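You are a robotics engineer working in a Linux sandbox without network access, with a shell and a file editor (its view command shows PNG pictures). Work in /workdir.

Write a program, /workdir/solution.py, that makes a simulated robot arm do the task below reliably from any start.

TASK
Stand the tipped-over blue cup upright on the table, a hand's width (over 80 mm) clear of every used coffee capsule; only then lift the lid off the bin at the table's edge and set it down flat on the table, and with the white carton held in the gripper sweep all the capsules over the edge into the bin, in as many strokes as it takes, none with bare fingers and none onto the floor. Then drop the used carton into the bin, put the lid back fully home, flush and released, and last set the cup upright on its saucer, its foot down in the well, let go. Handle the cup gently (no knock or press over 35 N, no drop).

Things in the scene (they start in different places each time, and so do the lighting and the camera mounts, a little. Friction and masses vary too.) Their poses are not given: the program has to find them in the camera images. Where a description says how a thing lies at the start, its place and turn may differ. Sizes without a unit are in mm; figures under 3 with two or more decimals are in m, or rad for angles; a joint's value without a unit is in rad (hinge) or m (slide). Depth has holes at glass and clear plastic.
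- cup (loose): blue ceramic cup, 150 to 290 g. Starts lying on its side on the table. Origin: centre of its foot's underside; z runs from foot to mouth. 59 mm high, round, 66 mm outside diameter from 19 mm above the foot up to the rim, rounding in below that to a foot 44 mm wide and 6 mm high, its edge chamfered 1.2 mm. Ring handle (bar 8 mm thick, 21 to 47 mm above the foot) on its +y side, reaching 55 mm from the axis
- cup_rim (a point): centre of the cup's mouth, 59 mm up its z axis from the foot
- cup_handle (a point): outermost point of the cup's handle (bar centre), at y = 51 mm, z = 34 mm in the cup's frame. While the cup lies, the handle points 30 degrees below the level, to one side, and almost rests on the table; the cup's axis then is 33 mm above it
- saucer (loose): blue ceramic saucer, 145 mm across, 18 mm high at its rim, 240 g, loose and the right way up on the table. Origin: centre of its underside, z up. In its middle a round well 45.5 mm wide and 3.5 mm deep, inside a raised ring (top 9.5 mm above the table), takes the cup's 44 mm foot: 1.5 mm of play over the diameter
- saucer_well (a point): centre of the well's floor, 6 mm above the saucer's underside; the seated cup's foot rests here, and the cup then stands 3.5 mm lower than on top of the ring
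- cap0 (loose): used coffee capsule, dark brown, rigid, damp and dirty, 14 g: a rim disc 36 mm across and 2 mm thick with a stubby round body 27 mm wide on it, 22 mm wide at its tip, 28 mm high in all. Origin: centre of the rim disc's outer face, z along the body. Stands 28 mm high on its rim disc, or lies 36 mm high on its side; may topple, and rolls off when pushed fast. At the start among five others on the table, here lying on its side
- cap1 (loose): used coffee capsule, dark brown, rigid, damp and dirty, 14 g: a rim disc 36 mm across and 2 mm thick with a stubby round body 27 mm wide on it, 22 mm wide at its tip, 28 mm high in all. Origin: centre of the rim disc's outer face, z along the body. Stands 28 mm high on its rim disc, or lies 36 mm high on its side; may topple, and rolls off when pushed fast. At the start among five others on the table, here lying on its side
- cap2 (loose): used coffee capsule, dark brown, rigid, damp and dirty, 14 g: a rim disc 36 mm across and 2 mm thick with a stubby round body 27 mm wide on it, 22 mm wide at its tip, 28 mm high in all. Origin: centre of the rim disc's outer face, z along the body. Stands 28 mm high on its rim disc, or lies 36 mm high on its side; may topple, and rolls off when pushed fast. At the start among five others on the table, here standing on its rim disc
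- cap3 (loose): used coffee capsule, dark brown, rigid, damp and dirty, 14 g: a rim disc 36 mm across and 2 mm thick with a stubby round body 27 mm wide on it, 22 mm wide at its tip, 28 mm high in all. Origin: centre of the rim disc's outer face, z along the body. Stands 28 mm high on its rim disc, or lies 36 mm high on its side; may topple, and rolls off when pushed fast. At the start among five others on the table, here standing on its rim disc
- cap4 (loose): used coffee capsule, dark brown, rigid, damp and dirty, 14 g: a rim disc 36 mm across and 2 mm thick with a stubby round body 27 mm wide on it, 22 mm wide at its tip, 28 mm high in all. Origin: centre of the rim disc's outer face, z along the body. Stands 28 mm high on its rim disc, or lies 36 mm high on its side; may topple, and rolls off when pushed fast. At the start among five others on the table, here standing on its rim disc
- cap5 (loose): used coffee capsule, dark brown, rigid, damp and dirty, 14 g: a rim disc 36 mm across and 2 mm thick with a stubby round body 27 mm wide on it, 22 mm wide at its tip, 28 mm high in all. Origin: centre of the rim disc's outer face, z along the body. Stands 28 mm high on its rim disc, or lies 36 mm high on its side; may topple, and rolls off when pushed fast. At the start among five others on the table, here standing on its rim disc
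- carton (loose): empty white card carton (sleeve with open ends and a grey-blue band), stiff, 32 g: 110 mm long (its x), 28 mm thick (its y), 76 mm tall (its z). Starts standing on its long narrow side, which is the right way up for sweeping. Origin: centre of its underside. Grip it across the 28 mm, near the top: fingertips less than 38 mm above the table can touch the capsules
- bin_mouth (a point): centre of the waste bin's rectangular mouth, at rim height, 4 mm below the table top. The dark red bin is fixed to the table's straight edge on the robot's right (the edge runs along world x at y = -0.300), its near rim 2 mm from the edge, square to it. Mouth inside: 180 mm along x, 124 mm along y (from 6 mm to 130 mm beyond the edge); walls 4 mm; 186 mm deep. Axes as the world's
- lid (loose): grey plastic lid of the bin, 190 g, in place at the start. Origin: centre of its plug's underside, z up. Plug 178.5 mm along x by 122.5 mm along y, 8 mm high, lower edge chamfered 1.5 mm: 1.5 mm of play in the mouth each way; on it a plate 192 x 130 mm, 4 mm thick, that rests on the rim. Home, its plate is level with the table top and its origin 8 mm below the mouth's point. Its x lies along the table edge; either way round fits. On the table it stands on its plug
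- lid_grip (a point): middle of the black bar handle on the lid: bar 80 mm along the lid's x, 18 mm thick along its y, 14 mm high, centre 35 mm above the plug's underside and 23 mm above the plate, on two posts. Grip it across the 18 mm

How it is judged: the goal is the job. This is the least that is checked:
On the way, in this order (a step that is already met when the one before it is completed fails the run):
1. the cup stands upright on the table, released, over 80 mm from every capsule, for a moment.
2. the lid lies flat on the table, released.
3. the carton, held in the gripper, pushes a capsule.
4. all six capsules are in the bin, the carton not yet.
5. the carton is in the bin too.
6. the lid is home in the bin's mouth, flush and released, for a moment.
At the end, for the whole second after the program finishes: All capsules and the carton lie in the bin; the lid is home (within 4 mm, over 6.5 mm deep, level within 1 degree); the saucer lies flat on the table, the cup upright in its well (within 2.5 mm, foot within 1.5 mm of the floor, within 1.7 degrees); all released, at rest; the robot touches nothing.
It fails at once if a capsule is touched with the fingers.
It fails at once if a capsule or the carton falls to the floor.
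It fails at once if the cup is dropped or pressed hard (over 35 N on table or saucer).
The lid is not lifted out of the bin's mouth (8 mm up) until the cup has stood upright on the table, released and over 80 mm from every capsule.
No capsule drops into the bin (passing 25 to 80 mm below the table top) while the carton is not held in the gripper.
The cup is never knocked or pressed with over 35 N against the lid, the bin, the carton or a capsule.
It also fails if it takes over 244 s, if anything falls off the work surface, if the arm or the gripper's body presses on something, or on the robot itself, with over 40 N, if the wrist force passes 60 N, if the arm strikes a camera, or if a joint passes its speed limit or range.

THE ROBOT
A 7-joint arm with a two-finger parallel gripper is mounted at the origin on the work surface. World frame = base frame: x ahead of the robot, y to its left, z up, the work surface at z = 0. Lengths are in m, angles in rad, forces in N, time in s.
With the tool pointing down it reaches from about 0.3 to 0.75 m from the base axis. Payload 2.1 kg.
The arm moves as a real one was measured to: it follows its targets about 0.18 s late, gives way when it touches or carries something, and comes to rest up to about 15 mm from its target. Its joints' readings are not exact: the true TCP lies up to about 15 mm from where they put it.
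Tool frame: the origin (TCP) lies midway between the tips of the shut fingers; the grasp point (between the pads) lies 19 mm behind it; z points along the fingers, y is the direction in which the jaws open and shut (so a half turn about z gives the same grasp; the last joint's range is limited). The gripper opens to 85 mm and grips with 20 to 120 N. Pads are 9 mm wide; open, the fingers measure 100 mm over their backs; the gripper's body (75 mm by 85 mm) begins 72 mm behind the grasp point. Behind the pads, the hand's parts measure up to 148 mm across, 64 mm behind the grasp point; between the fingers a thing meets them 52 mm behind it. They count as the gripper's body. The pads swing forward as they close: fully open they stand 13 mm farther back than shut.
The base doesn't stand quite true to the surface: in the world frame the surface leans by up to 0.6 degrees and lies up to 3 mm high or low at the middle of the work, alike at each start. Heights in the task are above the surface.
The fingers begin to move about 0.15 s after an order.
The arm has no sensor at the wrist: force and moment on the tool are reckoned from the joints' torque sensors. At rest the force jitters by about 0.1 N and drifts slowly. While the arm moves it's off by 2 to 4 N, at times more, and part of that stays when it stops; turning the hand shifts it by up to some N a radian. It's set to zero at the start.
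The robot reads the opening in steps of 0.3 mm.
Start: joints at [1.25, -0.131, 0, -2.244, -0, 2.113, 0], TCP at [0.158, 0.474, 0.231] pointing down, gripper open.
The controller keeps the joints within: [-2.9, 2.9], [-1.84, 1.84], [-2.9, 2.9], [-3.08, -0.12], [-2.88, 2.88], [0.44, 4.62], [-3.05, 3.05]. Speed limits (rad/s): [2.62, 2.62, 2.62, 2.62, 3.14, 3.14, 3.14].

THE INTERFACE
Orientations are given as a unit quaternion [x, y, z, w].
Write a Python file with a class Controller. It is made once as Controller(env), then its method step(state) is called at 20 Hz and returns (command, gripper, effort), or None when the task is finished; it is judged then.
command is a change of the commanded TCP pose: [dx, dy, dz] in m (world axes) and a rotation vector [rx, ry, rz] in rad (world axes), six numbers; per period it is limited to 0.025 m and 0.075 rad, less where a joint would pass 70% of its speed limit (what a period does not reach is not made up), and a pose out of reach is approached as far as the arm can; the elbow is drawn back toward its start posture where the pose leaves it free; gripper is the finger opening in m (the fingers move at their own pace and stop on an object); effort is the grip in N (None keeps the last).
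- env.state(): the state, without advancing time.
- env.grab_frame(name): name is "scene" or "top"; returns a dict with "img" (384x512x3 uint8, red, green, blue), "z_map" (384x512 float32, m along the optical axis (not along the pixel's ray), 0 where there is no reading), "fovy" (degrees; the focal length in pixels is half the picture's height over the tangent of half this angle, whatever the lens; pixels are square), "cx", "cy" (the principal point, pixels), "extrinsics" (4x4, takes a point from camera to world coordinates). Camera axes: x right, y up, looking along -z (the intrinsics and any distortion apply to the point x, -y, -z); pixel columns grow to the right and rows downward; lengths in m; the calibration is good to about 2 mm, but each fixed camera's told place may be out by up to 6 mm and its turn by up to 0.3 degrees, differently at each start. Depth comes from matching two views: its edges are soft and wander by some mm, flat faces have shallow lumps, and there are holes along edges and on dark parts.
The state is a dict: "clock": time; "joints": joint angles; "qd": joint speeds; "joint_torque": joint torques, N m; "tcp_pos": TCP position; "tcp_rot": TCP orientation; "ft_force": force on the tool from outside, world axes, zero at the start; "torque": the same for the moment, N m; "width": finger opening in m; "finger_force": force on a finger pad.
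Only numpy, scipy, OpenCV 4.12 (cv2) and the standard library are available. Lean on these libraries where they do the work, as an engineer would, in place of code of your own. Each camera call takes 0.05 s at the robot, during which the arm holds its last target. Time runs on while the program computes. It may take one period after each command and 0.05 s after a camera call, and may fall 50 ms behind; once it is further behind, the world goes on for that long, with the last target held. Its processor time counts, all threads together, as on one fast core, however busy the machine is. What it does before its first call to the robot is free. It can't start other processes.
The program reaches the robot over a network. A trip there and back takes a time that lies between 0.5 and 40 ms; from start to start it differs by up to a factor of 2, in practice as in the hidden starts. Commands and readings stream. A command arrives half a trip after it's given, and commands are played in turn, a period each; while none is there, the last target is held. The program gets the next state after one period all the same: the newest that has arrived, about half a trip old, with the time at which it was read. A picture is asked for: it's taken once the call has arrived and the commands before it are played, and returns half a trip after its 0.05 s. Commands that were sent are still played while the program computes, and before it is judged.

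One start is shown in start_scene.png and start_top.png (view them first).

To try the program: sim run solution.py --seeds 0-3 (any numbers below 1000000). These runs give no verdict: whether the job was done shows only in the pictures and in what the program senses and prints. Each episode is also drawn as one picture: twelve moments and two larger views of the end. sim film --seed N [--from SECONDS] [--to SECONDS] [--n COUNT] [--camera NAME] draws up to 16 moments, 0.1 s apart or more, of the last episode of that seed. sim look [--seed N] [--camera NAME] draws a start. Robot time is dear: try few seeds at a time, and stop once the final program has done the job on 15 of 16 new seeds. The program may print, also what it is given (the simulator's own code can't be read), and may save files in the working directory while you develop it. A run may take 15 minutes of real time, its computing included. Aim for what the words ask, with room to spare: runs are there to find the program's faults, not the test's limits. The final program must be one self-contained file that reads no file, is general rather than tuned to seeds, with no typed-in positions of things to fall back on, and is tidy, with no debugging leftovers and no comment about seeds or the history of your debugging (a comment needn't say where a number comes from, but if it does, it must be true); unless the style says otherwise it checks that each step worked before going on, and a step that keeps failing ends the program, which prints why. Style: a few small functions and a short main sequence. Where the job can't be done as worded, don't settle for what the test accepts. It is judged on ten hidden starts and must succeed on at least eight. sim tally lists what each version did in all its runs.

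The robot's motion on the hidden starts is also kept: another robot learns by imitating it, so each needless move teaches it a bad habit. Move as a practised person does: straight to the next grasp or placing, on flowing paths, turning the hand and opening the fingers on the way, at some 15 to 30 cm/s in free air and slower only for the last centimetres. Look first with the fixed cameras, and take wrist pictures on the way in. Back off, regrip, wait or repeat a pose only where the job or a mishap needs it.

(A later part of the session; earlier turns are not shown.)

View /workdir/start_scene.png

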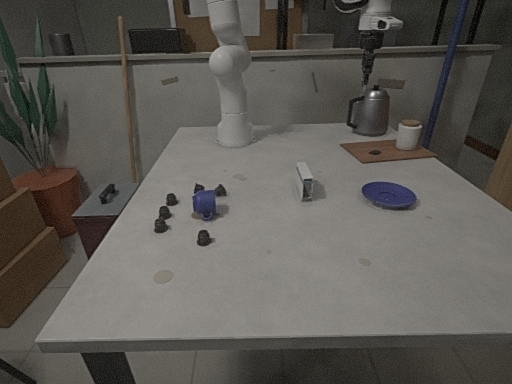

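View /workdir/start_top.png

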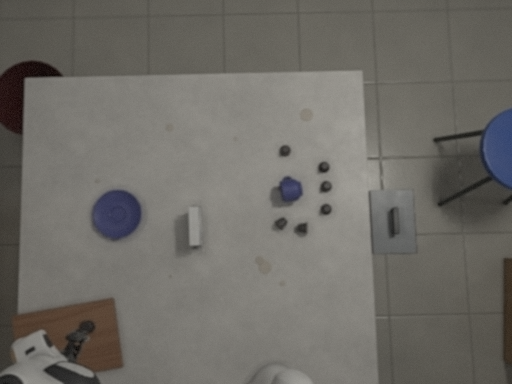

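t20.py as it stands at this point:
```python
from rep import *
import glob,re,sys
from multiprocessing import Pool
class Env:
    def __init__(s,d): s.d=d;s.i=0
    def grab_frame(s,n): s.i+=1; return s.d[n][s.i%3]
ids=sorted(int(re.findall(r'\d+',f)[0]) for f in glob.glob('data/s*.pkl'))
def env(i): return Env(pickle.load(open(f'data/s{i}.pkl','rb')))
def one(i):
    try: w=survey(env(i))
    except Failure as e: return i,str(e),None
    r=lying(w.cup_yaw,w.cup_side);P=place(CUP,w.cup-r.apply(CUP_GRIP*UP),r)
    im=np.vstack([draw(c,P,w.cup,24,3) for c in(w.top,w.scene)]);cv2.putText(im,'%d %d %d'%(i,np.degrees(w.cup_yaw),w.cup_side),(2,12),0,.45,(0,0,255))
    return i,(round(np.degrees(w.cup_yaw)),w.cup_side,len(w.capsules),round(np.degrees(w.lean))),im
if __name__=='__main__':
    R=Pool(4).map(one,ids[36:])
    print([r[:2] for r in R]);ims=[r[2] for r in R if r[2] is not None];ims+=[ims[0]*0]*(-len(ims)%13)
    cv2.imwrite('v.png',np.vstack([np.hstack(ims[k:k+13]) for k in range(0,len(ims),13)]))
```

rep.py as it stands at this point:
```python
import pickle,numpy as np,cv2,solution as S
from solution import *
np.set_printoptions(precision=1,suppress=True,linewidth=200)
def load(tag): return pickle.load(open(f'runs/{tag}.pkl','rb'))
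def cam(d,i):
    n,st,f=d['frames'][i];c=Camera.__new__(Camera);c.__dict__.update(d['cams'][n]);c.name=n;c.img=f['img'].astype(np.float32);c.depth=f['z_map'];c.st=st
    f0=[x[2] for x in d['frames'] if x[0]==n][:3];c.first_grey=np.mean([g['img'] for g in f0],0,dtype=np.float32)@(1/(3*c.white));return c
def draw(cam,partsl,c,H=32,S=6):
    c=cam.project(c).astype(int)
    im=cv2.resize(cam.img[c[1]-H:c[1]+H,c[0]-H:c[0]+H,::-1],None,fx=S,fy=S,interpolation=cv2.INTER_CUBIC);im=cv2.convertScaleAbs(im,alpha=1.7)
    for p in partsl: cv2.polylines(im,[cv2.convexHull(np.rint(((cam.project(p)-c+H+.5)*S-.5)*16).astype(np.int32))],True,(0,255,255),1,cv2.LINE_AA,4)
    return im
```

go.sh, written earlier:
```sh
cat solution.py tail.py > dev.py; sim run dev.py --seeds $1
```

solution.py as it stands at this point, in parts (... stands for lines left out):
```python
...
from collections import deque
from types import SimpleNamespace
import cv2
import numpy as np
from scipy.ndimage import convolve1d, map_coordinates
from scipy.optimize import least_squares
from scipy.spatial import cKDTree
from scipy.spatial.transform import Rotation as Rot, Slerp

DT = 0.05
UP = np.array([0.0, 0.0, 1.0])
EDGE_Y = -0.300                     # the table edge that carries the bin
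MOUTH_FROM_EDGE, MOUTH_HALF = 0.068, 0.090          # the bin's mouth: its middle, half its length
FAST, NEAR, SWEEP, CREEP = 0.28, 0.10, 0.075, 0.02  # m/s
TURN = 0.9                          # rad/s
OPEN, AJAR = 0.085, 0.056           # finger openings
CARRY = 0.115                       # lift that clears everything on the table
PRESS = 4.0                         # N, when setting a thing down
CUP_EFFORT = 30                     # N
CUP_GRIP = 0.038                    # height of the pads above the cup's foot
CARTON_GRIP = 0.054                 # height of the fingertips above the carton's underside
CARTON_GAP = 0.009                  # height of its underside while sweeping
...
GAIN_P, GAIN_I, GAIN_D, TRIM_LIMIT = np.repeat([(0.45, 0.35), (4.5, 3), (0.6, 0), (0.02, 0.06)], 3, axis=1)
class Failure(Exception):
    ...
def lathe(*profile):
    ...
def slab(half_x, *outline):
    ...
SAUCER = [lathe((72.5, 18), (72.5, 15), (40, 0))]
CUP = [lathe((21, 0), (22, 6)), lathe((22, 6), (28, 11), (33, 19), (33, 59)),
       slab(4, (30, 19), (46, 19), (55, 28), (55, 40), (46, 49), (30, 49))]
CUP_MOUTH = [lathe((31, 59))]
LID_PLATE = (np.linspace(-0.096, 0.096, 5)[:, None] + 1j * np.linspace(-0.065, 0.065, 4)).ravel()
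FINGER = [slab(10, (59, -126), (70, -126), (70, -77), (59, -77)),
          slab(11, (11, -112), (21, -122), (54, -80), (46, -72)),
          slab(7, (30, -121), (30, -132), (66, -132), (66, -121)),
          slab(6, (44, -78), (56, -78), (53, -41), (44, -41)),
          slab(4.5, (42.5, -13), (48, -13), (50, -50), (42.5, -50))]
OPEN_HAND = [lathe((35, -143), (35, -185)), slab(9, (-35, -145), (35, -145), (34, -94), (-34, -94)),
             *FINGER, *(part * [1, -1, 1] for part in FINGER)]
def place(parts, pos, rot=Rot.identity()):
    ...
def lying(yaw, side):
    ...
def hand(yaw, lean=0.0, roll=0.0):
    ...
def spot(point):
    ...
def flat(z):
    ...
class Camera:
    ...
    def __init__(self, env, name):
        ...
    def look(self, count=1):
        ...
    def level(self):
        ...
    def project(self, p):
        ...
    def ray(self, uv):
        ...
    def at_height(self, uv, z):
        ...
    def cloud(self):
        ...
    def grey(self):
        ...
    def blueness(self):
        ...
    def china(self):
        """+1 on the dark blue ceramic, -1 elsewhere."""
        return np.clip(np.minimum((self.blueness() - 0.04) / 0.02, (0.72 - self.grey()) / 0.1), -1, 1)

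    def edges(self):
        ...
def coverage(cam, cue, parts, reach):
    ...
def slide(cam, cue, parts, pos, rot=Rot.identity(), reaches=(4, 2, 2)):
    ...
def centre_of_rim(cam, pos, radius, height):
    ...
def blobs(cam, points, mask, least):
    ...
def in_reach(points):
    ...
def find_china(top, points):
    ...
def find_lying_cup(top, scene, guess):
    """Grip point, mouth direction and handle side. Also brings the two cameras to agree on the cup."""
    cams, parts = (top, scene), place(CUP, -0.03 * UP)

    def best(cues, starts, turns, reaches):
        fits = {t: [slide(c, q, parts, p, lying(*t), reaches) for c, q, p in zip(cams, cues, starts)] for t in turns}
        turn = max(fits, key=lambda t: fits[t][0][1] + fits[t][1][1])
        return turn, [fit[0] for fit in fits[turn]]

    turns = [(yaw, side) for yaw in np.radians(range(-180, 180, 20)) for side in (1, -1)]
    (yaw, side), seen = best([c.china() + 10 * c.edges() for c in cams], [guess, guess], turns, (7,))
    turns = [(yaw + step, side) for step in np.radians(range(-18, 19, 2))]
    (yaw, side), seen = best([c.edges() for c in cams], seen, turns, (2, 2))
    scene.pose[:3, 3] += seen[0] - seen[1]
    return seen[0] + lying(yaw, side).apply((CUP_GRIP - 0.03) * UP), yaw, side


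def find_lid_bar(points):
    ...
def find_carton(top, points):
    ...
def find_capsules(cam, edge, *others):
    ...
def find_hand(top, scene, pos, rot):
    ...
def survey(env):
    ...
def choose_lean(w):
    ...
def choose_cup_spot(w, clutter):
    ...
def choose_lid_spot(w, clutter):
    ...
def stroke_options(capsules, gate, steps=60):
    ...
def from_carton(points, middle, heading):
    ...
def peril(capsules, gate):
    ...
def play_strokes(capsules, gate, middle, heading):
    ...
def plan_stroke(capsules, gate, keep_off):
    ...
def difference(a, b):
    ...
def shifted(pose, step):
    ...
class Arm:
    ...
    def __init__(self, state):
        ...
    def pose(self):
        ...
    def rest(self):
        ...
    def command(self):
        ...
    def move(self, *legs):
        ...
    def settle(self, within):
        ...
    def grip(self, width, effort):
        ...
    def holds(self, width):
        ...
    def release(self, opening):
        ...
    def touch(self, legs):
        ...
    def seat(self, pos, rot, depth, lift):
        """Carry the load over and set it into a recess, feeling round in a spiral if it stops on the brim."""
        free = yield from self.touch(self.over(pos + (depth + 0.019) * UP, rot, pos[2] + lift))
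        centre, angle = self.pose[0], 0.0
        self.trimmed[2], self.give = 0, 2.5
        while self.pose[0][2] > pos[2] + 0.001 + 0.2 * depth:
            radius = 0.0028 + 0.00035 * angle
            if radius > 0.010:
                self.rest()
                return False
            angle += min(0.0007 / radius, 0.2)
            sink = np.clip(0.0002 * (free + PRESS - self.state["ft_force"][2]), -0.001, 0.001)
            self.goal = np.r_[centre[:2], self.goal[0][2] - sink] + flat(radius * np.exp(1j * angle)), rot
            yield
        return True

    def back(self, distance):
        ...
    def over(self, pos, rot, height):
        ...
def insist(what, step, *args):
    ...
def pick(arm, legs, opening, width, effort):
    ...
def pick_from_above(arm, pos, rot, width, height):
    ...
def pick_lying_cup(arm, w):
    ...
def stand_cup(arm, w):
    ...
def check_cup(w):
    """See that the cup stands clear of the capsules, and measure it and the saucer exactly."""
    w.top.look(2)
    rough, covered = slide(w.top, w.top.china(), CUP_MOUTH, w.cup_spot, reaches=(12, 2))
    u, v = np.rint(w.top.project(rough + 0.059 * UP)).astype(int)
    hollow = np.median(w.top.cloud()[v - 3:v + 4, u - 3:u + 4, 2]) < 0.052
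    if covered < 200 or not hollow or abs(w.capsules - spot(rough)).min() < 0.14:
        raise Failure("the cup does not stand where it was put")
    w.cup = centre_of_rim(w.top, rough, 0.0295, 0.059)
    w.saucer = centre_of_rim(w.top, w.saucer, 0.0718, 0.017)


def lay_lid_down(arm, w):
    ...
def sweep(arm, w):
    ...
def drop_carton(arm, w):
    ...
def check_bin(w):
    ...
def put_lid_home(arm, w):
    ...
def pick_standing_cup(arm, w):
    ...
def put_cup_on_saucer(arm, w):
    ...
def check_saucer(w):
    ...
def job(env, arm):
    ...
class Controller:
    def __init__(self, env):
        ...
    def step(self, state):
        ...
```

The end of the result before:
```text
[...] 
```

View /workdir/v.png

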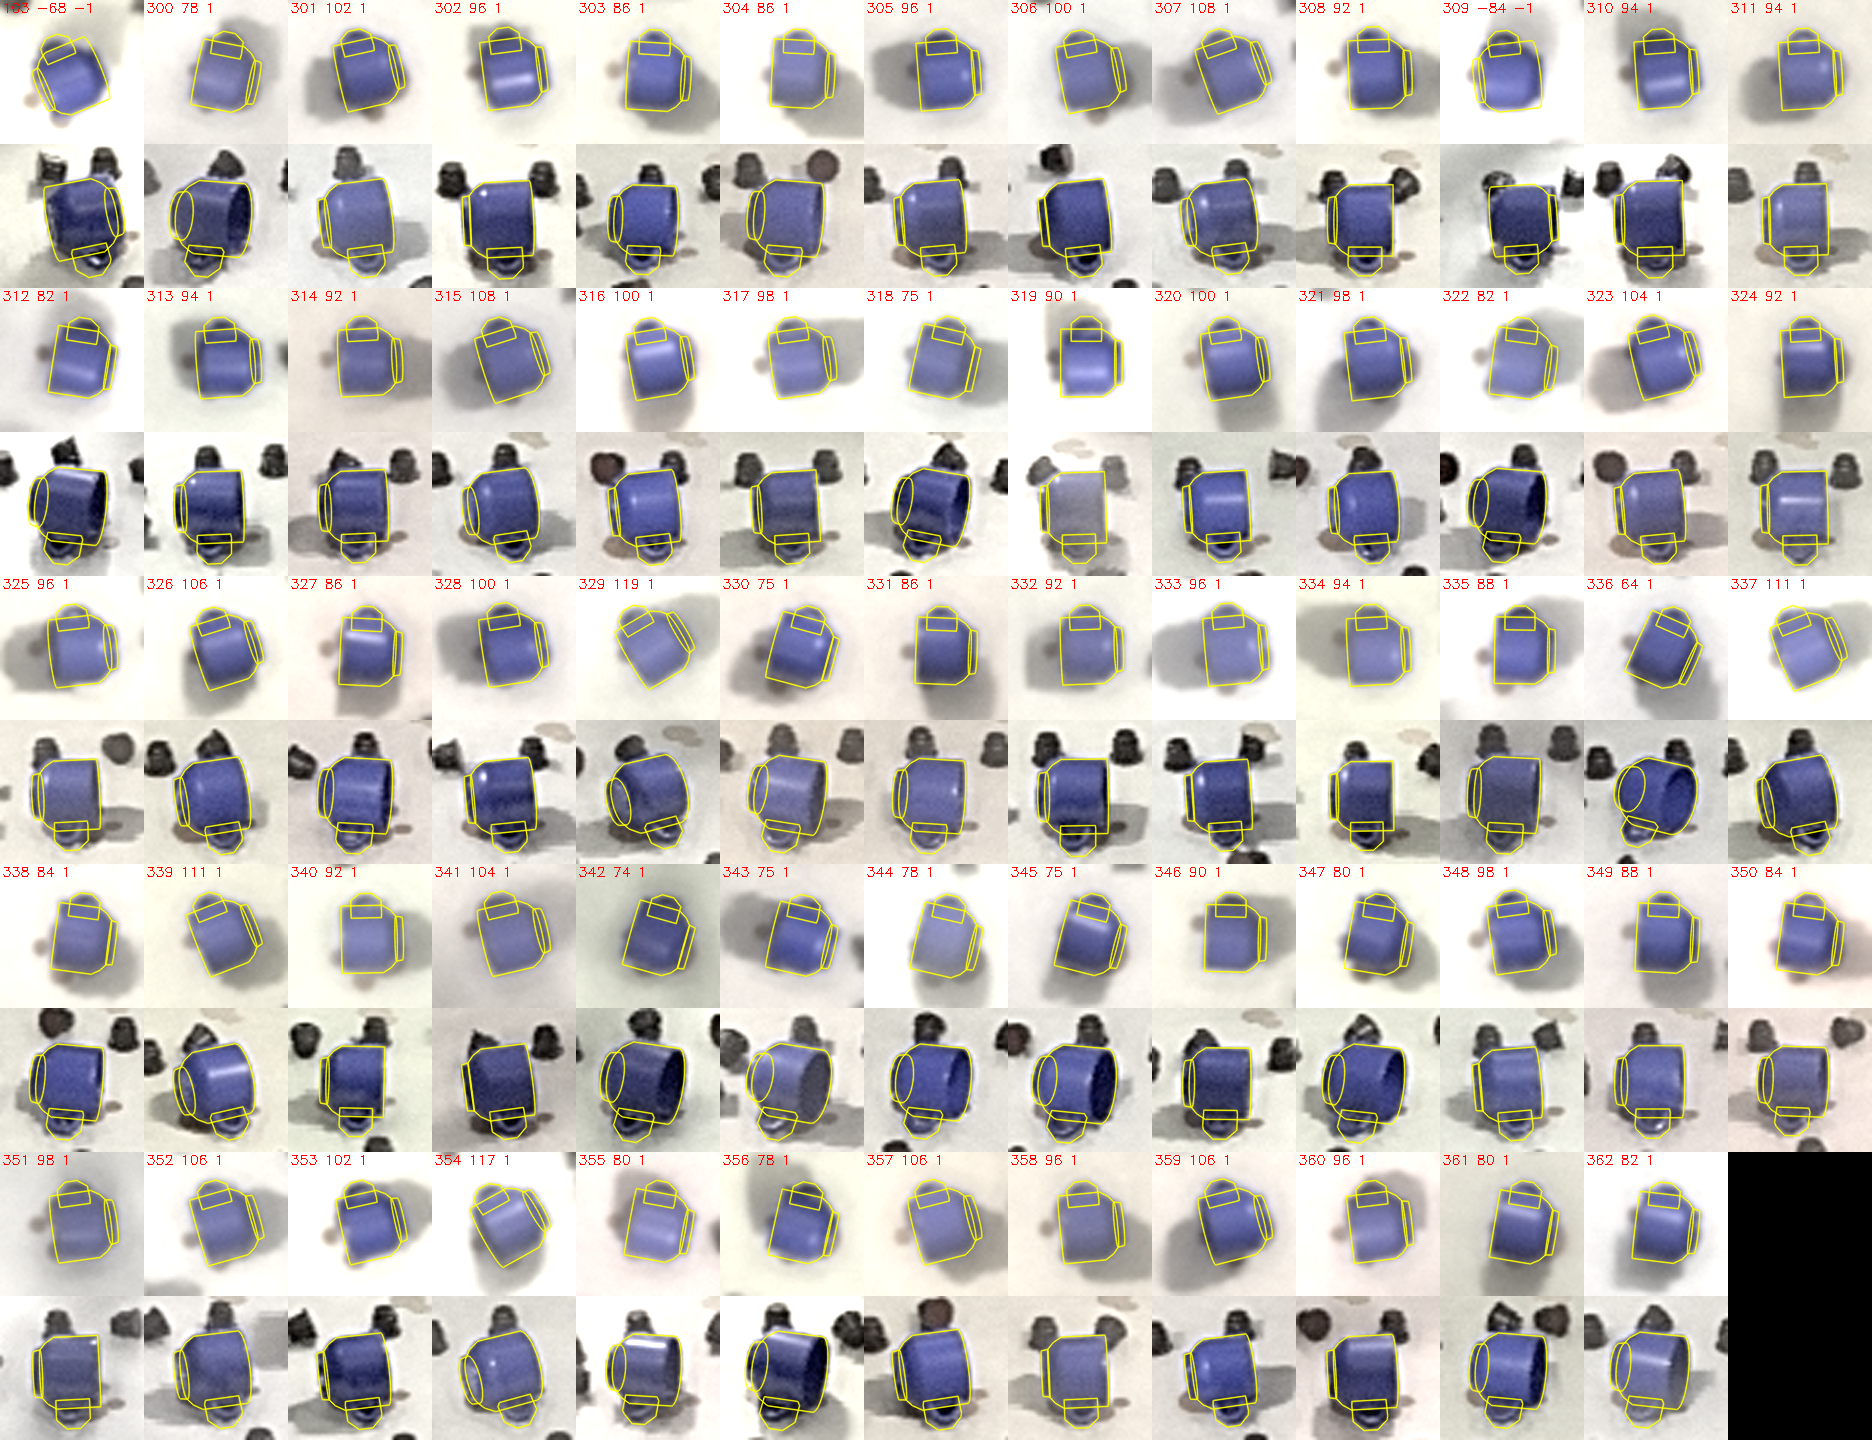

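```bash
cd /workdir; cat > t21.py <<'E'
from t20 import *
def ratio(c,t=.2,k=.05):
    b=cv2.GaussianBlur(c.blueness(),(0,0),.6);return np.clip((b/(c.grey()+k)-t)/.1,-1,1)
def one(i):
    e=env(i);top,scene=Camera(e,'top'),Camera(e,'scene');_,guess=find_china(top,top.cloud());cams=(top,scene);parts=place(CUP,-.03*UP);o=[]
    for f in(lambda c:c.china()+10*c.edges(),lambda c:c.edges()*10,lambda c:np.minimum(ratio(c),(0.72-c.grey())/.1).clip(-1,1)+10*c.edges(),lambda c:np.clip((.5-c.grey())/.1,-1,1)+10*c.edges()):
        cues=[f(c).astype(np.float32) for c in cams]
        S=np.array([[[slide(c,q,parts,guess,lying(y,s),(7,))[1] for c,q in zip(cams,cues)] for y in np.radians(np.arange(50,131,10)+d)] for s,d in((1,0),(-1,180))])
        b=[x[x.sum(1).argmax()] for x in S];o.append(np.r_[b[0]-b[1],(b[0]-b[1]).sum()])
    return np.concatenate(o)
if __name__=='__main__':
    R=np.array(Pool(4).map(one,ids));np.set_printoptions(precision=0)
    print('min ',R.min(0));print('p10 ',np.percentile(R,10,0));print('mean',R.mean(0));print('std ',R.std(0))
    for k in np.argsort(R[:,2])[:6]: print(ids[k],R[k])
E
python3 t21.py
```

```text
min  [-13.  -6.  -1.  -2.  -7.  -2.   6.   3.  37.   2. -29. -12.]
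p10  [21. 36. 61.  6. -1.  9. 19. 21. 50. 11. -9. 19.]
mean [33. 58. 90.  9. 12. 21. 29. 49. 78. 24. 27. 50.]
std  [11. 19. 22.  3. 10. 10.  8. 20. 21. 10. 27. 24.]
103 [ 5. -6. -1.  1.  6.  7. 27. 34. 60. 24.  1. 25.]
319 [29. 15. 44.  9. -2.  7. 33.  9. 42.  9. -4.  5.]
35 [ 12.  33.  46.   9.  -5.   4.  21.  29.  50.  33. -14.  20.]
29 [ 32.  18.  51.  10.  -1.   9.  38.  19.  57.  33. -18.  16.]
309 [25. 27. 52.  9. -0.  9. 34.  3. 37. 28. -8. 20.]
25 [35. 18. 52.  6. -2.  4. 22. 24. 46. 17.  1. 18.]
```

```bash
cd /workdir; python3 - <<'E'
s=open('solution.py').read()
def rep(a,b):
    global s
    assert s.count(a)==1,a
    s=s.replace(a,b)
rep('''        """+1 on the dark blue ceramic, -1 elsewhere."""
        return np.clip(np.minimum((self.blueness() - 0.04) / 0.02, (0.72 - self.grey()) / 0.1), -1, 1)''','''        """+1 on the dark blue ceramic, even in deep shade; -1 elsewhere."""
        tint = cv2.GaussianBlur(self.blueness(), (0, 0), 0.6) / (self.grey() + 0.05)
        return np.clip(np.minimum(tint - 0.2, 0.72 - self.grey()) / 0.1, -1, 1)''')
rep("range(-180, 180, 20)","range(-180, 180, 12)")
rep("range(-18, 19, 2)","range(-14, 15, 2)")
open('solution.py','w').write(s)
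E
cat > t22.py <<'E'
from t20 import *
import old_v5 as O
def one(i):
    w=survey(env(i));v=O.survey(env(i))
    im=np.clip(w.top.img[...,::-1],0,255).astype(np.uint8).copy();P=lambda z,h=0:np.rint(w.top.project(flat(z)+h*UP)).astype(np.int32)
    cv2.polylines(im,[cv2.convexHull(P(spot(w.lid_spot)+LID_PLATE))],True,(0,0,255));cv2.circle(im,tuple(P(spot(w.cup_spot))),11,(0,160,0))
    for c in w.capsules: cv2.circle(im,tuple(P(c,.02)),8,(0,255,255))
    cv2.polylines(im,[P(spot(w.carton)+np.exp(1j*w.carton_yaw)*np.array([-.055,.055]),.076)],0,(0,0,255));cv2.polylines(im,[P(spot(w.bar)+np.array([-.04,.04]),.03)],0,(0,255,255));cv2.circle(im,tuple(P(spot(w.saucer),.01)),3,(0,255,255))
    im=im[110:370,100:430].copy();cv2.putText(im,str(i),(2,14),0,.5,(0,255,255))
    return i,round(np.degrees(w.cup_yaw)),w.cup_side,round(np.degrees(w.cup_yaw-v.cup_yaw)),round(np.linalg.norm(w.cup-v.cup)*1e3,1),len(w.capsules),cv2.resize(im,None,fx=.72,fy=.72,interpolation=cv2.INTER_AREA)
if __name__=='__main__':
    R=Pool(4).map(one,ids);print([r[:6] for r in R if abs(r[3])>2 or r[4]>1.5 or r[5]!=6 or not 50<r[1]<130])
    ims=[r[6] for r in R[36:]];cv2.imwrite('v.png',np.vstack([np.hstack(ims[k:k+8]) for k in range(0,64,8)]))
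    import os
    for f in sorted(glob.glob('runs/*'),key=os.path.getmtime)[-12:]:
        d=load(f[5:-4]);w=d['w'];k=[i for i,x in enumerate(d['frames']) if x[0]=='top']
        c=cam(d,k[4]);c.img=(c.img+cam(d,k[5]).img)/2;r,cov=slide(c,c.china(),CUP_MOUTH,w['cup_spot'],reaches=(12,2));print(round(cov),(r-w['cup'])*1e3,(centre_of_rim(c,r,.0295,.059)-w['cup'])*1e3)
E
python3 t22.py
```

View /workdir/v.png

View /workdir/pics/part_4_103.png

```text
[(3, 58, 1, 4, np.float64(0.7), 6), (10, 90, 1, -4, np.float64(0.5), 6), (28, 96, 1, 4, np.float64(0.9), 6), (103, 108, 1, 176, np.float64(13.9), 6), (309, 96, 1, 180, np.float64(12.3), 6), (319, 92, -1, 2, np.float64(2.0), 6), (347, 74, 1, -6, np.float64(2.6), 6)]
319 [-0.6 -2.1  0. ] [ 0.2 -0.1  0. ]
295 [-1.1 -1.8  0. ] [-0.1  0.   0. ]
315 [-1.  -1.5  0. ] [ 0.1 -0.1  0. ]
324 [-0.6 -1.8  0. ] [-0.1  0.   0. ]
339 [-1.2 -0.7  0. ] [-0.3  0.1  0. ]
284 [-1.6 -1.8  0. ] [0.2 0.3 0. ]
375 [ 0.2 -1.   0. ] [-0.1  0.   0. ]
331 [-0.5 -1.1  0. ] [-0. -0.  0.]
343 [-1.1  0.1  0. ] [0.  0.2 0. ]
265 [-1.2 -1.2  0. ] [-0.1  0.2  0. ]
234 [ 1.6 -0.8  0. ] [ 0.2 -0.1  0. ]
330 [-0.4 -1.2  0. ] [ 0.  -0.1  0. ]
```

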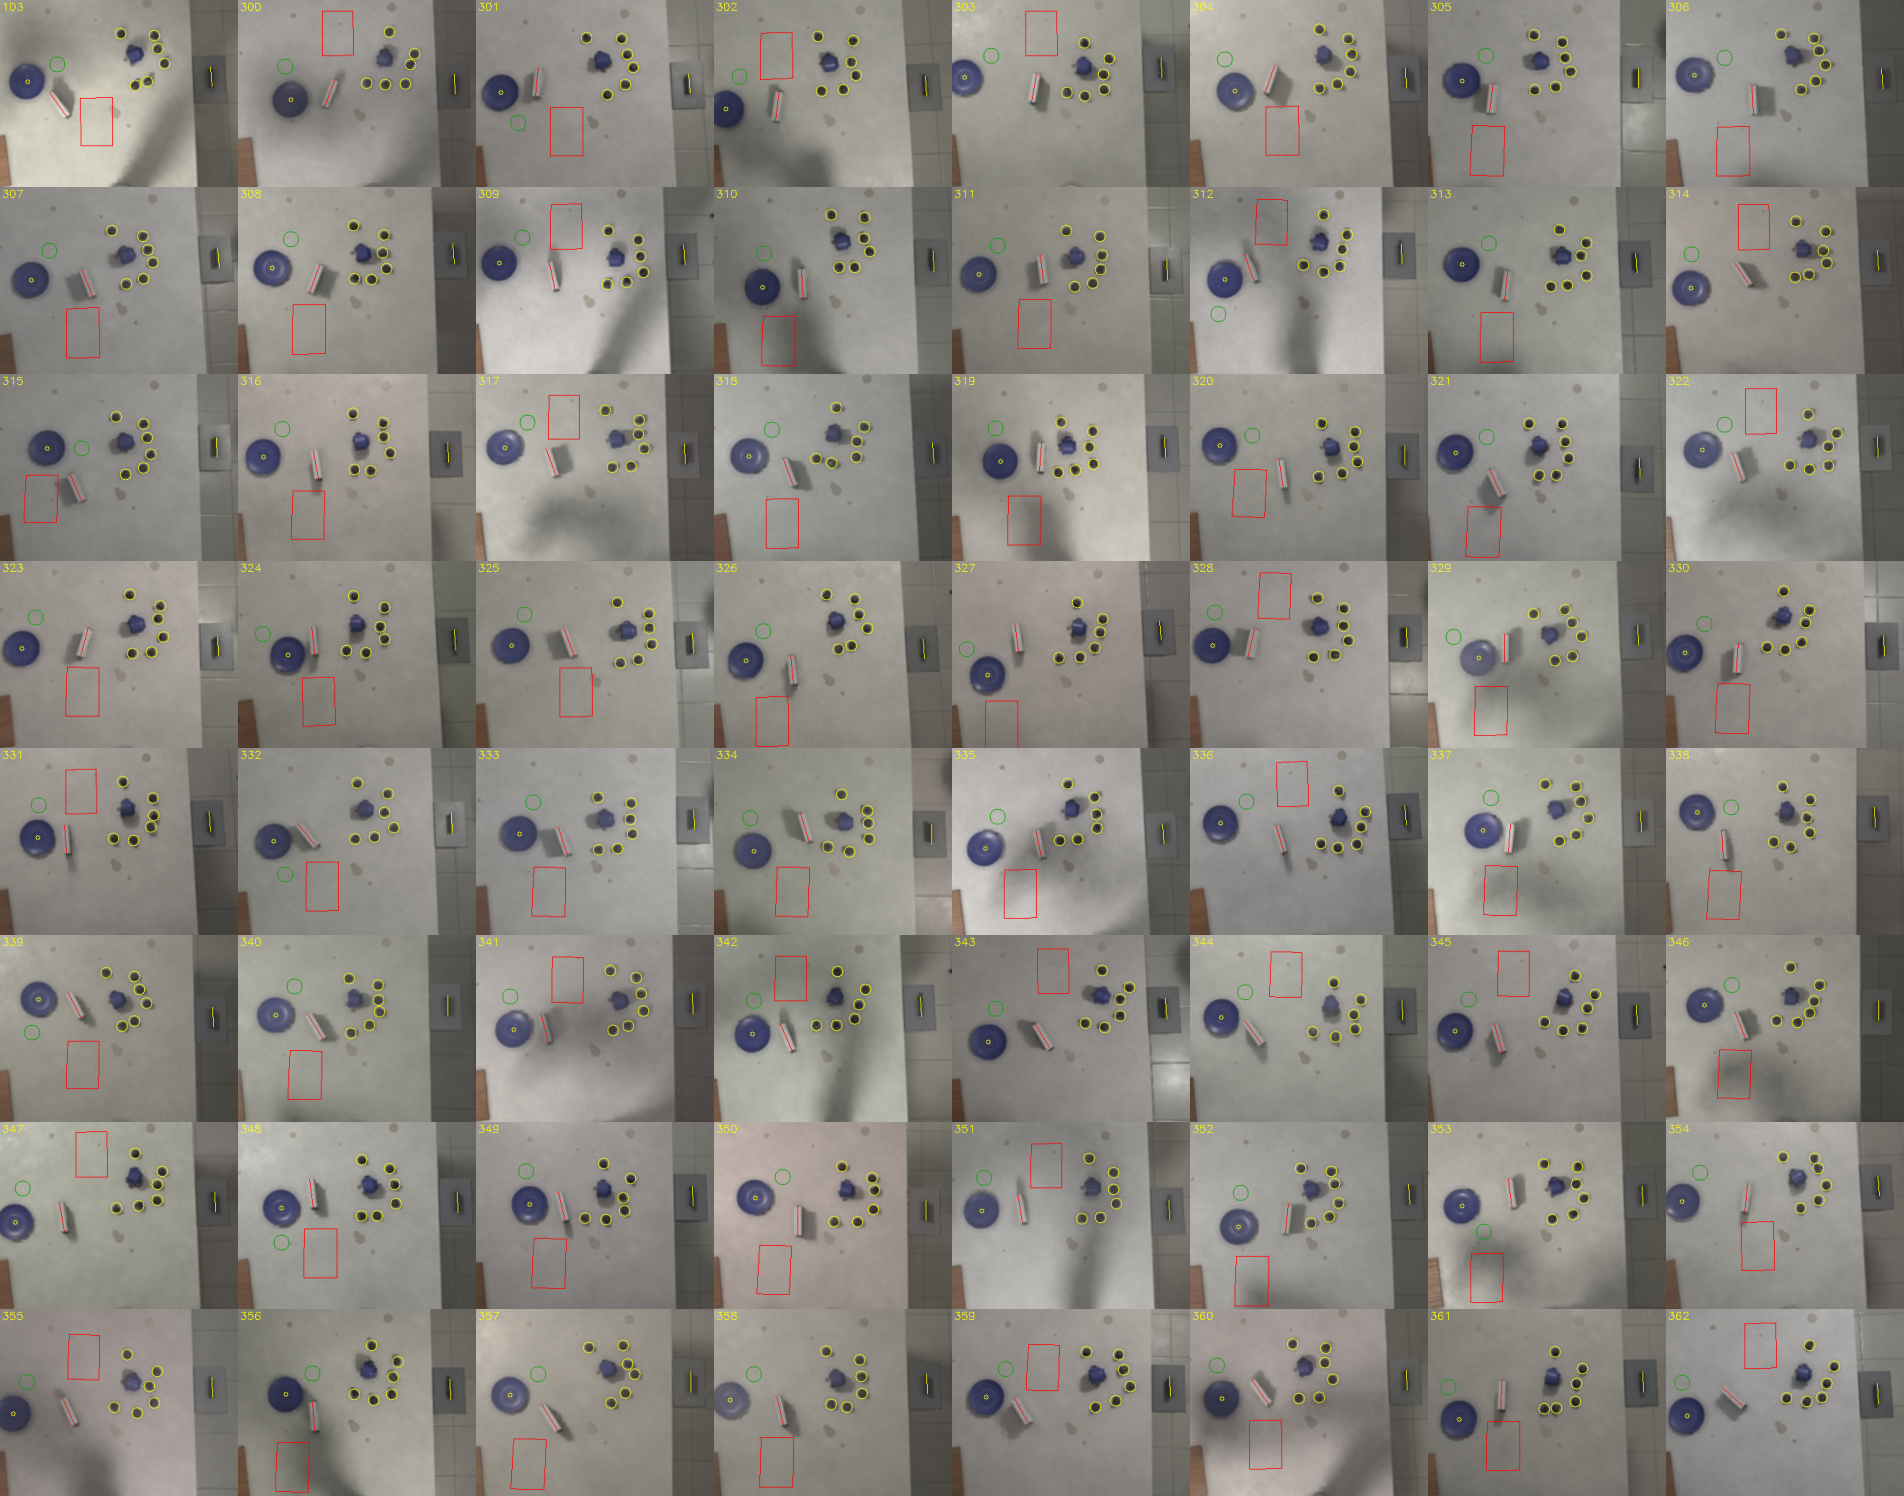

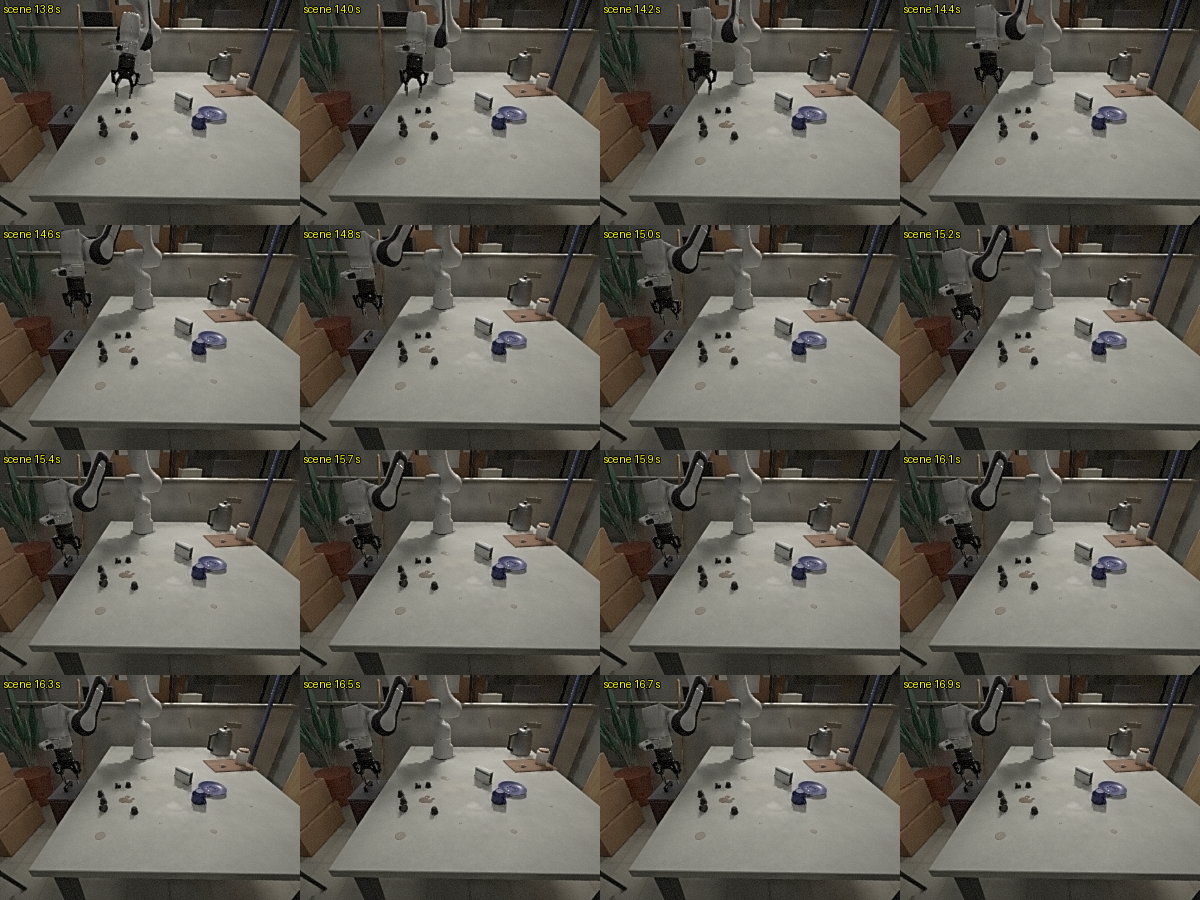

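```bash
cd /workdir; cat > t23.py <<'E'
from t20 import *
def one(i):
    e=env(i);top,scene=Camera(e,'top'),Camera(e,'scene');_,guess=find_china(top,top.cloud());cams=(top,scene);parts=place(CUP,-.03*UP);o=[]
    g,yaw,side=find_lying_cup(top,scene,guess);mid=g-lying(yaw,side).apply(.008*UP)
    for f in(lambda c:c.china()+10*c.edges(),lambda c:c.edges()*10,lambda c:c.china()+30*c.edges()):
        cues=[f(c).astype(np.float32) for c in cams]
        b=[np.array([slide(c,q,parts,mid,lying(yaw,s),(2,2))[1] for c,q in zip(cams,cues)]) for s in(1,-1)]
        o.append(np.r_[b[0]-b[1],(b[0]-b[1]).sum()])
    return np.concatenate(o)
if __name__=='__main__':
    R=np.array(Pool(4).map(one,ids));np.set_printoptions(precision=0)
    print('min ',R.min(0));print('p10 ',np.percentile(R,10,0));print('mean',R.mean(0));print('std ',R.std(0))
    for k in np.argsort(R[:,2])[:6]: print(ids[k],R[k])
E
python3 t23.py
```

```text
min  [ 29. -63. -13.  -1.  -2.   7.  34. -68.  13.]
p10  [ 37. -23.  24.   5.   7.  14.  49.   1.  65.]
mean [ 45.  25.  70.  10.  11.  22.  67.  47. 113.]
std  [ 7. 28. 28.  4.  5.  6. 13. 33. 35.]
319 [ 51. -63. -13.  15.  -1.  14.  81. -68.  13.]
10 [ 43. -34.   9.  13.  11.  24.  68. -13.  55.]
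6 [ 34. -24.   9.   5.  12.  18.  45.   2.  47.]
23 [ 45. -35.  10.  10.   9.  19.  63. -17.  46.]
362 [ 46. -35.  11.   6.  12.  17.  58. -16.  42.]
351 [ 39. -24.  16.   9.   8.  17.  58.  -9.  50.]
```

```bash
cd /workdir; python3 - <<'E'
s=open('solution.py').read()
def rep(a,b):
    global s
    assert s.count(a)==1,a
    s=s.replace(a,b)
rep('''    (yaw, side), seen = best([c.china() + 10 * c.edges() for c in cams], [guess, guess], turns, (7,))''','''    cues = [weight * (c.china() + 10 * c.edges()) for c, weight in zip(cams, (3, 1))]  # top shows the handle best
    (yaw, side), seen = best(cues, [guess, guess], turns, (7,))''')
rep("covered < 200","covered < 120")
rep("OPEN, AJAR = 0.085, 0.056","OPEN, AJAR = 0.085, 0.064")
open('solution.py','w').write(s)
E
awk 'length>120' solution.py; python3 t22.py | head -1; sh go.sh 103,319,353,315
```

```text
[(3, 58, 1, 4, np.float64(0.7), 6), (10, 90, 1, -4, np.float64(0.5), 6), (28, 96, 1, 4, np.float64(0.9), 6), (103, 110, 1, 178, np.float64(13.8), 6), (309, 96, 1, 180, np.float64(12.3), 6), (347, 74, 1, -6, np.float64(2.6), 6)]
seed 103: ran (70.42 s, 0.19 s of it while the program computed)
  peaks (forces smoothed over 0.04 s; joint_speed as a share of its limit): {'wrist_N': 6.61, 'joint_speed': 0.47}
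  printed:
    Done
    tag 222768553 strokes [6, 4, 1] off [-3.5 14.2  3. ]
    put_lid_home touch 1.6 end 1.6 search 0.00s xyerr [0.5 0.2] moved [0. 0.]
    put_cup_on_saucer touch 0.5 end 0.5 search 0.00s xyerr [1.5 0.3] moved [0. 0.]
seed 319: ran (67.27 s, 0.18 s of it while the program computed)
  peaks (forces smoothed over 0.04 s; joint_speed as a share of its limit): {'wrist_N': 8.14, 'joint_speed': 0.43}
  printed:
    Done
    tag 222761314 strokes [6, 3] off [-12.1  11.2   2. ]
    put_lid_home touch 1.8 end 1.8 search 0.00s xyerr [ 0.5 -0.1] moved [0. 0.]
    put_cup_on_saucer touch 0.2 end 0.2 search 0.00s xyerr [ 0.4 -0.4] moved [0. 0.]
seed 353: ran (75.18 s, 0.16 s of it while the program computed)
  peaks (forces smoothed over 0.04 s; joint_speed as a share of its limit): {'wrist_N': 12.57, 'joint_speed': 0.53}
  printed:
    Done
    tag 222780863 strokes [6, 3, 1] off [-4.7  3.9  2. ]
    put_lid_home touch 1.7 end 1.7 search 0.00s xyerr [ 0.6 -0.1] moved [0. 0.]
    put_cup_on_saucer touch 4.6 end 1.9 search 1.90s xyerr [0.3 1. ] moved [ 2.  -5.3]
seed 315: ran (66.47 s, 0.2 s of it while the program computed)
  peaks (forces smoothed over 0.04 s; joint_speed as a share of its limit): {'wrist_N': 5.9, 'joint_speed': 0.54}
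  printed:
    Done
    tag 222773767 strokes [6, 4] off [-10.6  -1.8   1. ]
    put_lid_home touch 2.0 end 2.0 search 0.00s xyerr [-0.1 -0.7] moved [0. 0.]
    put_cup_on_saucer touch 0.8 end 0.8 search 0.00s xyerr [ 1.6 -0.2] moved [0. 0.]
seed 103 drawn, picture: /workdir/pics/film_133_103.png
seed 315 drawn, picture: /workdir/pics/film_133_315.png
seed 319 drawn, picture: /workdir/pics/film_133_319.png
seed 353 drawn, picture: /workdir/pics/film_133_353.png
4 run
```

```bash
cd /workdir; cat > t24.py <<'E'
from rep import *
import sys
ims=[]
for tag in sys.argv[1:]:
    d=load(tag);w=d['w'];b=w['bar'];o=[]
    for n,last in(('top',-2),('scene',-1)):
        k=[i for i,f in enumerate(d['frames']) if f[0]==n];a=cam(d,k[0]);e=cam(d,last);P=np.median([cam(d,i).cloud() for i in k[:3]],0);Q=e.cloud();r=P-b*[1,1,0]
        m=(abs(r[...,0])<.085)&(abs(r[...,1])<.055)&(abs(r[...,1])>.025)&(abs(r[...,2])<.012)&(e.depth>0);t=(abs(r[...,0])<.1)&(abs(r[...,1]-.13)<.03)&(abs(r[...,2])<.006)&(e.depth>0)
        o+=[np.median((Q-P)[m,2])*1e3,np.median((Q-P)[t,2])*1e3]
    a.img=np.mean([cam(d,i).img for i in k[:3]],0);ims.append(np.vstack([draw(a,[],b-.02*UP,30,6),draw(e,[],b-.02*UP,30,6)]))
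    print(tag,'lid/table dz top, scene',np.array(o))
    h=d['keep']['put_lid_home'];L=[l for l in d['log'] if l['name'].startswith('put_lid_home')][-14:];print('   z',np.array([l['pos'][2]-h for l in L])*1e3)
    for nm in('lay_lid_down/release',):print('   ',np.array([[l['pos'][2]*1e3,l['st']['width']*1e3] for l in d['log'] if l['name']==nm]).T.tolist().__repr__()[:0],np.array([l['pos'][2]*1e3 for l in d['log'] if l['name']==nm]),w['lid_grasp'][0][2]*1e3)
cv2.imwrite('v.png',np.hstack(ims))
E
python3 t24.py 222768553 222761314 222780863 222773767 221746126
```

View /workdir/v.png

```text
222768553 lid/table dz top, scene [ 0.3  0.2 -0.2  0.5]
   z [6.8 6.  5.5 4.7 3.8 2.8 1.8 1.6 1.6 1.6 1.6 1.6 1.6 1.7]
     [18.7 18.6 18.4 18.6 19.  19.2] 18.642860451646147
222761314 lid/table dz top, scene [ 0.8  0.   0.  -0.2]
   z [6.8 6.3 5.8 5.2 4.4 3.4 2.2 1.8 2.  1.9 1.9 2.  1.9 1.9]
     [17.8 17.6 17.4 17.5 17.7 17.7] 17.543014631643675
222780863 lid/table dz top, scene [ 0.4 -0.5 -0.1 -0.2]
   z [6.2 5.7 5.2 4.4 3.5 2.4 1.6 1.7 1.8 1.6 1.4 1.5 1.5 1.5]
     [17.1 16.9 16.7 16.8 16.8 16.8] 16.8191221118925
222773767 lid/table dz top, scene [ 0.4  0.4 -0.3 -0.6]
   z [7.  6.4 5.9 5.4 4.7 3.8 2.8 2.  2.  2.  1.8 1.8 1.8 1.6]
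     [17.9 17.7 17.5 17.6 18.  18.1] 17.628746215724075
221746126 lid/table dz top, scene [-0.3 -1.1 -0.5  0.1]
   z [1.8 1.7 1.7 1.7 1.7 1.7 1.7 1.6 1.6 1.4 1.3 1.3 1.2 1.1]
     [18.3 18.2 18.  18.1 18.1 18.1] 18.08029005511566
```

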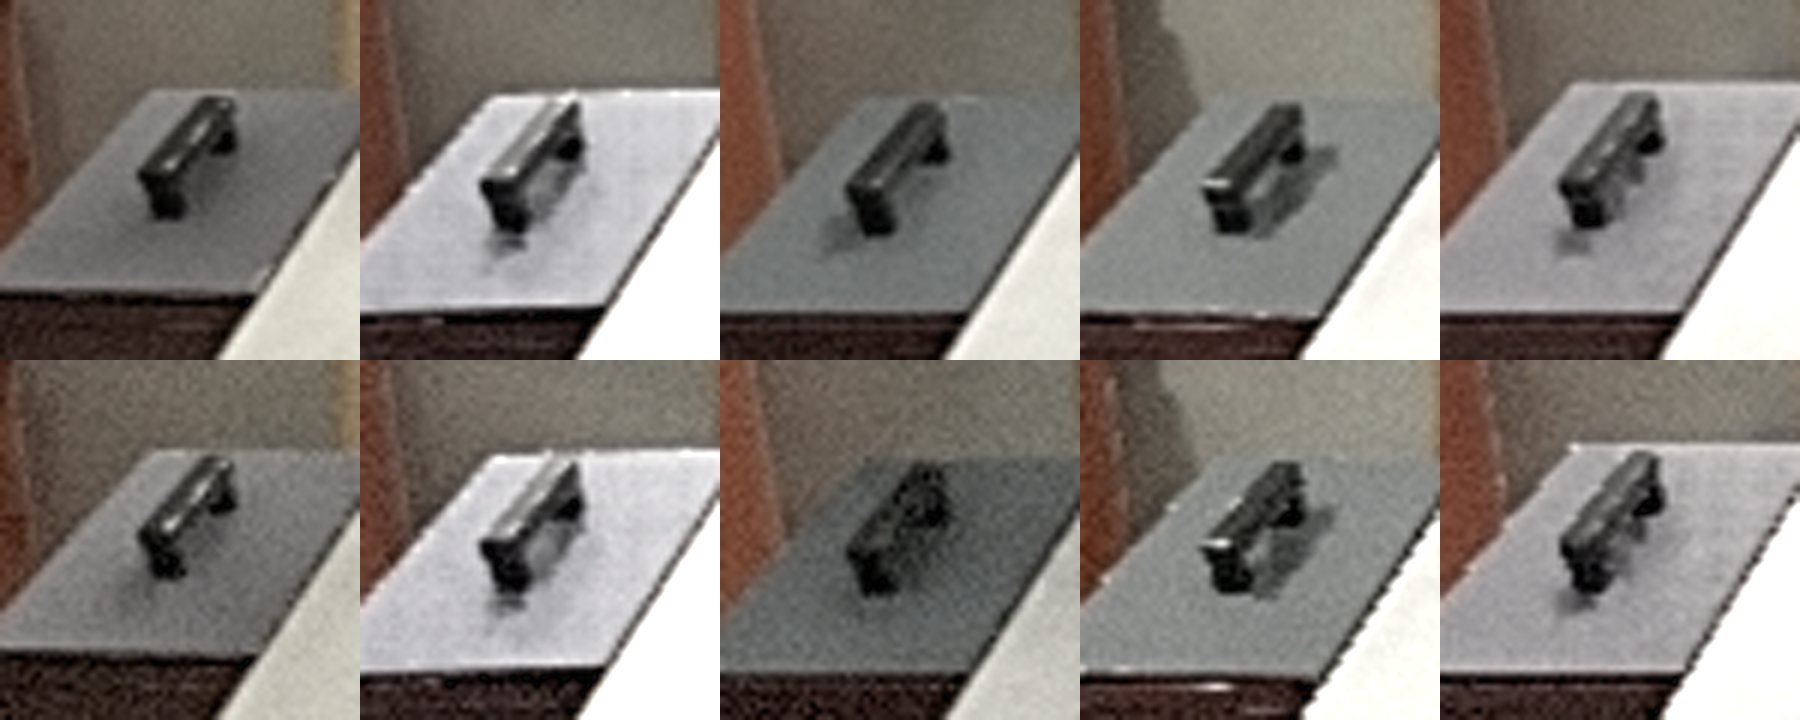

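```bash
cd /workdir; sed -i 's|pos\[2\] + 0.001 + 0.2 \* depth:|pos[2] + depth / 2:|' solution.py; grep -n "depth / 2" solution.py; md5sum solution.py; sim run solution.py --seeds 400-407
```

```text
529:        while self.pose[0][2] > pos[2] + depth / 2:
297f86ff72d9d135f192b40f2e719c01  solution.py
seed 400: ran (68.13 s, 0.09 s of it while the program computed)
  peaks (forces smoothed over 0.04 s; joint_speed as a share of its limit): {'wrist_N': 5.45, 'joint_speed': 0.47}
  printed:
    Done
seed 401: ran (17.62 s, 0.1 s of it while the program computed)
  peaks (forces smoothed over 0.04 s; joint_speed as a share of its limit): {'wrist_N': 4.68, 'joint_speed': 0.49}
  printed:
    Stopped: the cup does not stand where it was put
seed 402: ran (68.16 s, 0.09 s of it while the program computed)
  peaks (forces smoothed over 0.04 s; joint_speed as a share of its limit): {'wrist_N': 12.24, 'joint_speed': 0.42}
  printed:
    Done
seed 403: ran (17.24 s, 0.09 s of it while the program computed)
  peaks (forces smoothed over 0.04 s; joint_speed as a share of its limit): {'wrist_N': 5.36, 'joint_speed': 0.43}
  printed:
    Stopped: the cup does not stand where it was put
seed 404: ran (66.23 s, 0.15 s of it while the program computed)
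  peaks (forces smoothed over 0.04 s; joint_speed as a share of its limit): {'wrist_N': 7.28, 'joint_speed': 0.38}
  printed:
    Done
seed 405: ran (72.97 s, 0.09 s of it while the program computed)
  peaks (forces smoothed over 0.04 s; joint_speed as a share of its limit): {'wrist_N': 7.28, 'joint_speed': 0.44}
  printed:
    Done
seed 406: ran (64.37 s)
  peaks (forces smoothed over 0.04 s; joint_speed as a share of its limit): {'wrist_N': 4.67, 'joint_speed': 0.43}
  printed:
    Done
seed 407: ran (62.67 s, 0.09 s of it while the program computed)
  peaks (forces smoothed over 0.04 s; joint_speed as a share of its limit): {'wrist_N': 5.98, 'joint_speed': 0.43}
  printed:
    Done
seed 400 drawn, picture: /workdir/pics/film_141_400.png
seed 401 drawn, picture: /workdir/pics/film_141_401.png
seed 402 drawn, picture: /workdir/pics/film_141_402.png
seed 403 drawn, picture: /workdir/pics/film_141_403.png
seed 404 drawn, picture: /workdir/pics/film_141_404.png
seed 405 drawn, picture: /workdir/pics/film_141_405.png
seed 406 drawn, picture: /workdir/pics/film_141_406.png
seed 407 drawn, picture: /workdir/pics/film_141_407.png
8 run
```

View /workdir/pics/film_141_401.png

```bash
cd /workdir; sh go.sh 401,403
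```

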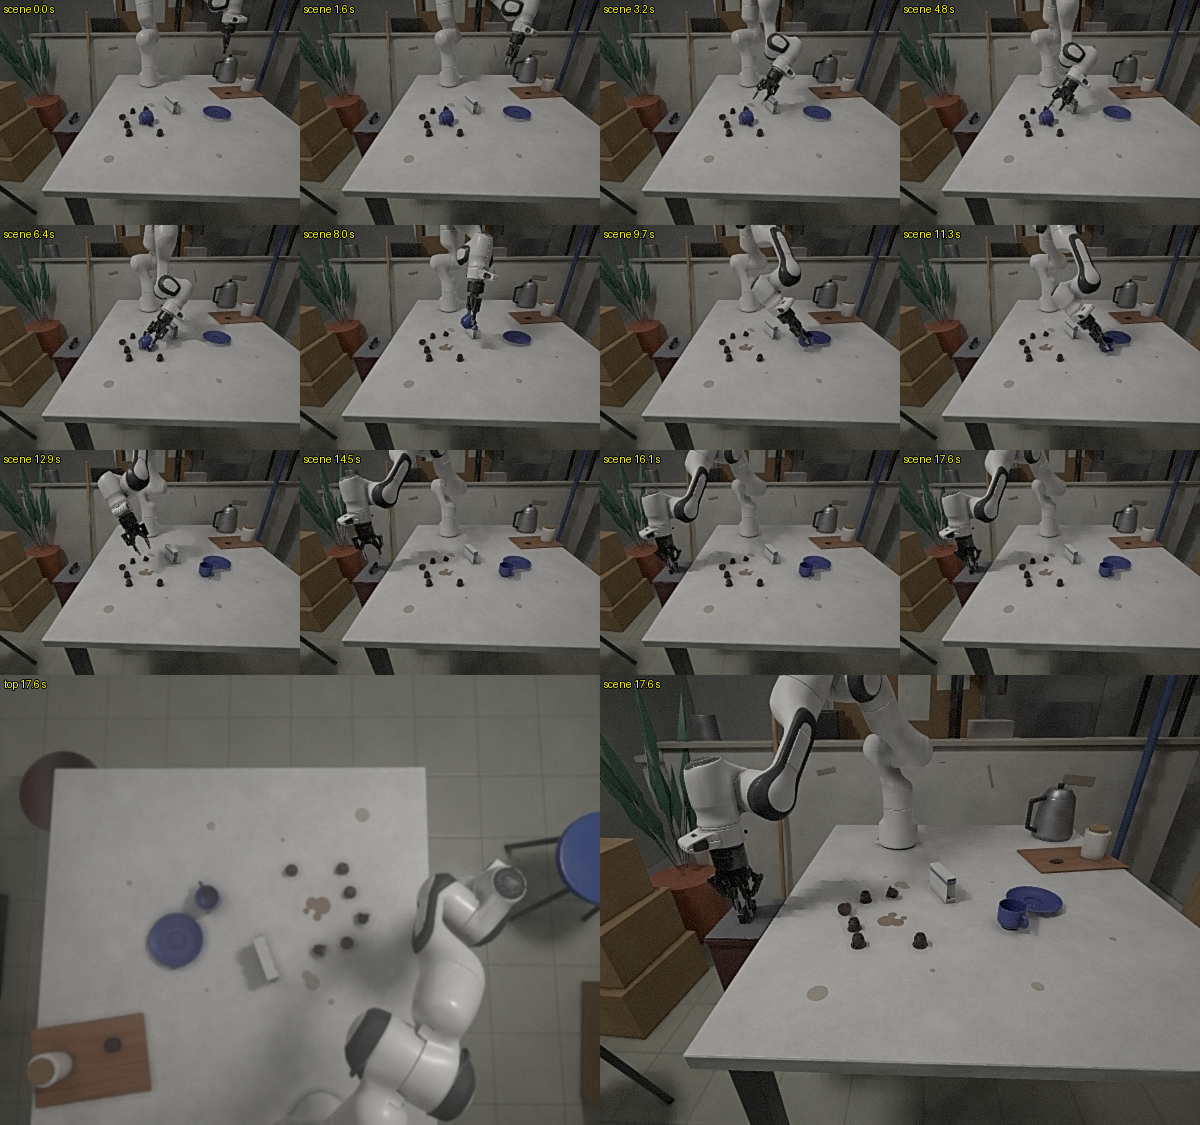

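```text
seed 401: ran (17.89 s, 0.14 s of it while the program computed)
  peaks (forces smoothed over 0.04 s; joint_speed as a share of its limit): {'wrist_N': 4.71, 'joint_speed': 0.49}
  printed:
    Stopped: the cup does not stand where it was put
    tag 223406950 strokes [] off [-6.1  1.4  3. ]
seed 403: ran (17.36 s, 0.13 s of it while the program computed)
  peaks (forces smoothed over 0.04 s; joint_speed as a share of its limit): {'wrist_N': 5.4, 'joint_speed': 0.43}
  printed:
    Stopped: the cup does not stand where it was put
    tag 223406002 strokes [] off [-8.1 -2.2  4. ]
seed 401 drawn, picture: /workdir/pics/film_143_401.png
seed 403 drawn, picture: /workdir/pics/film_143_403.png
2 run
```

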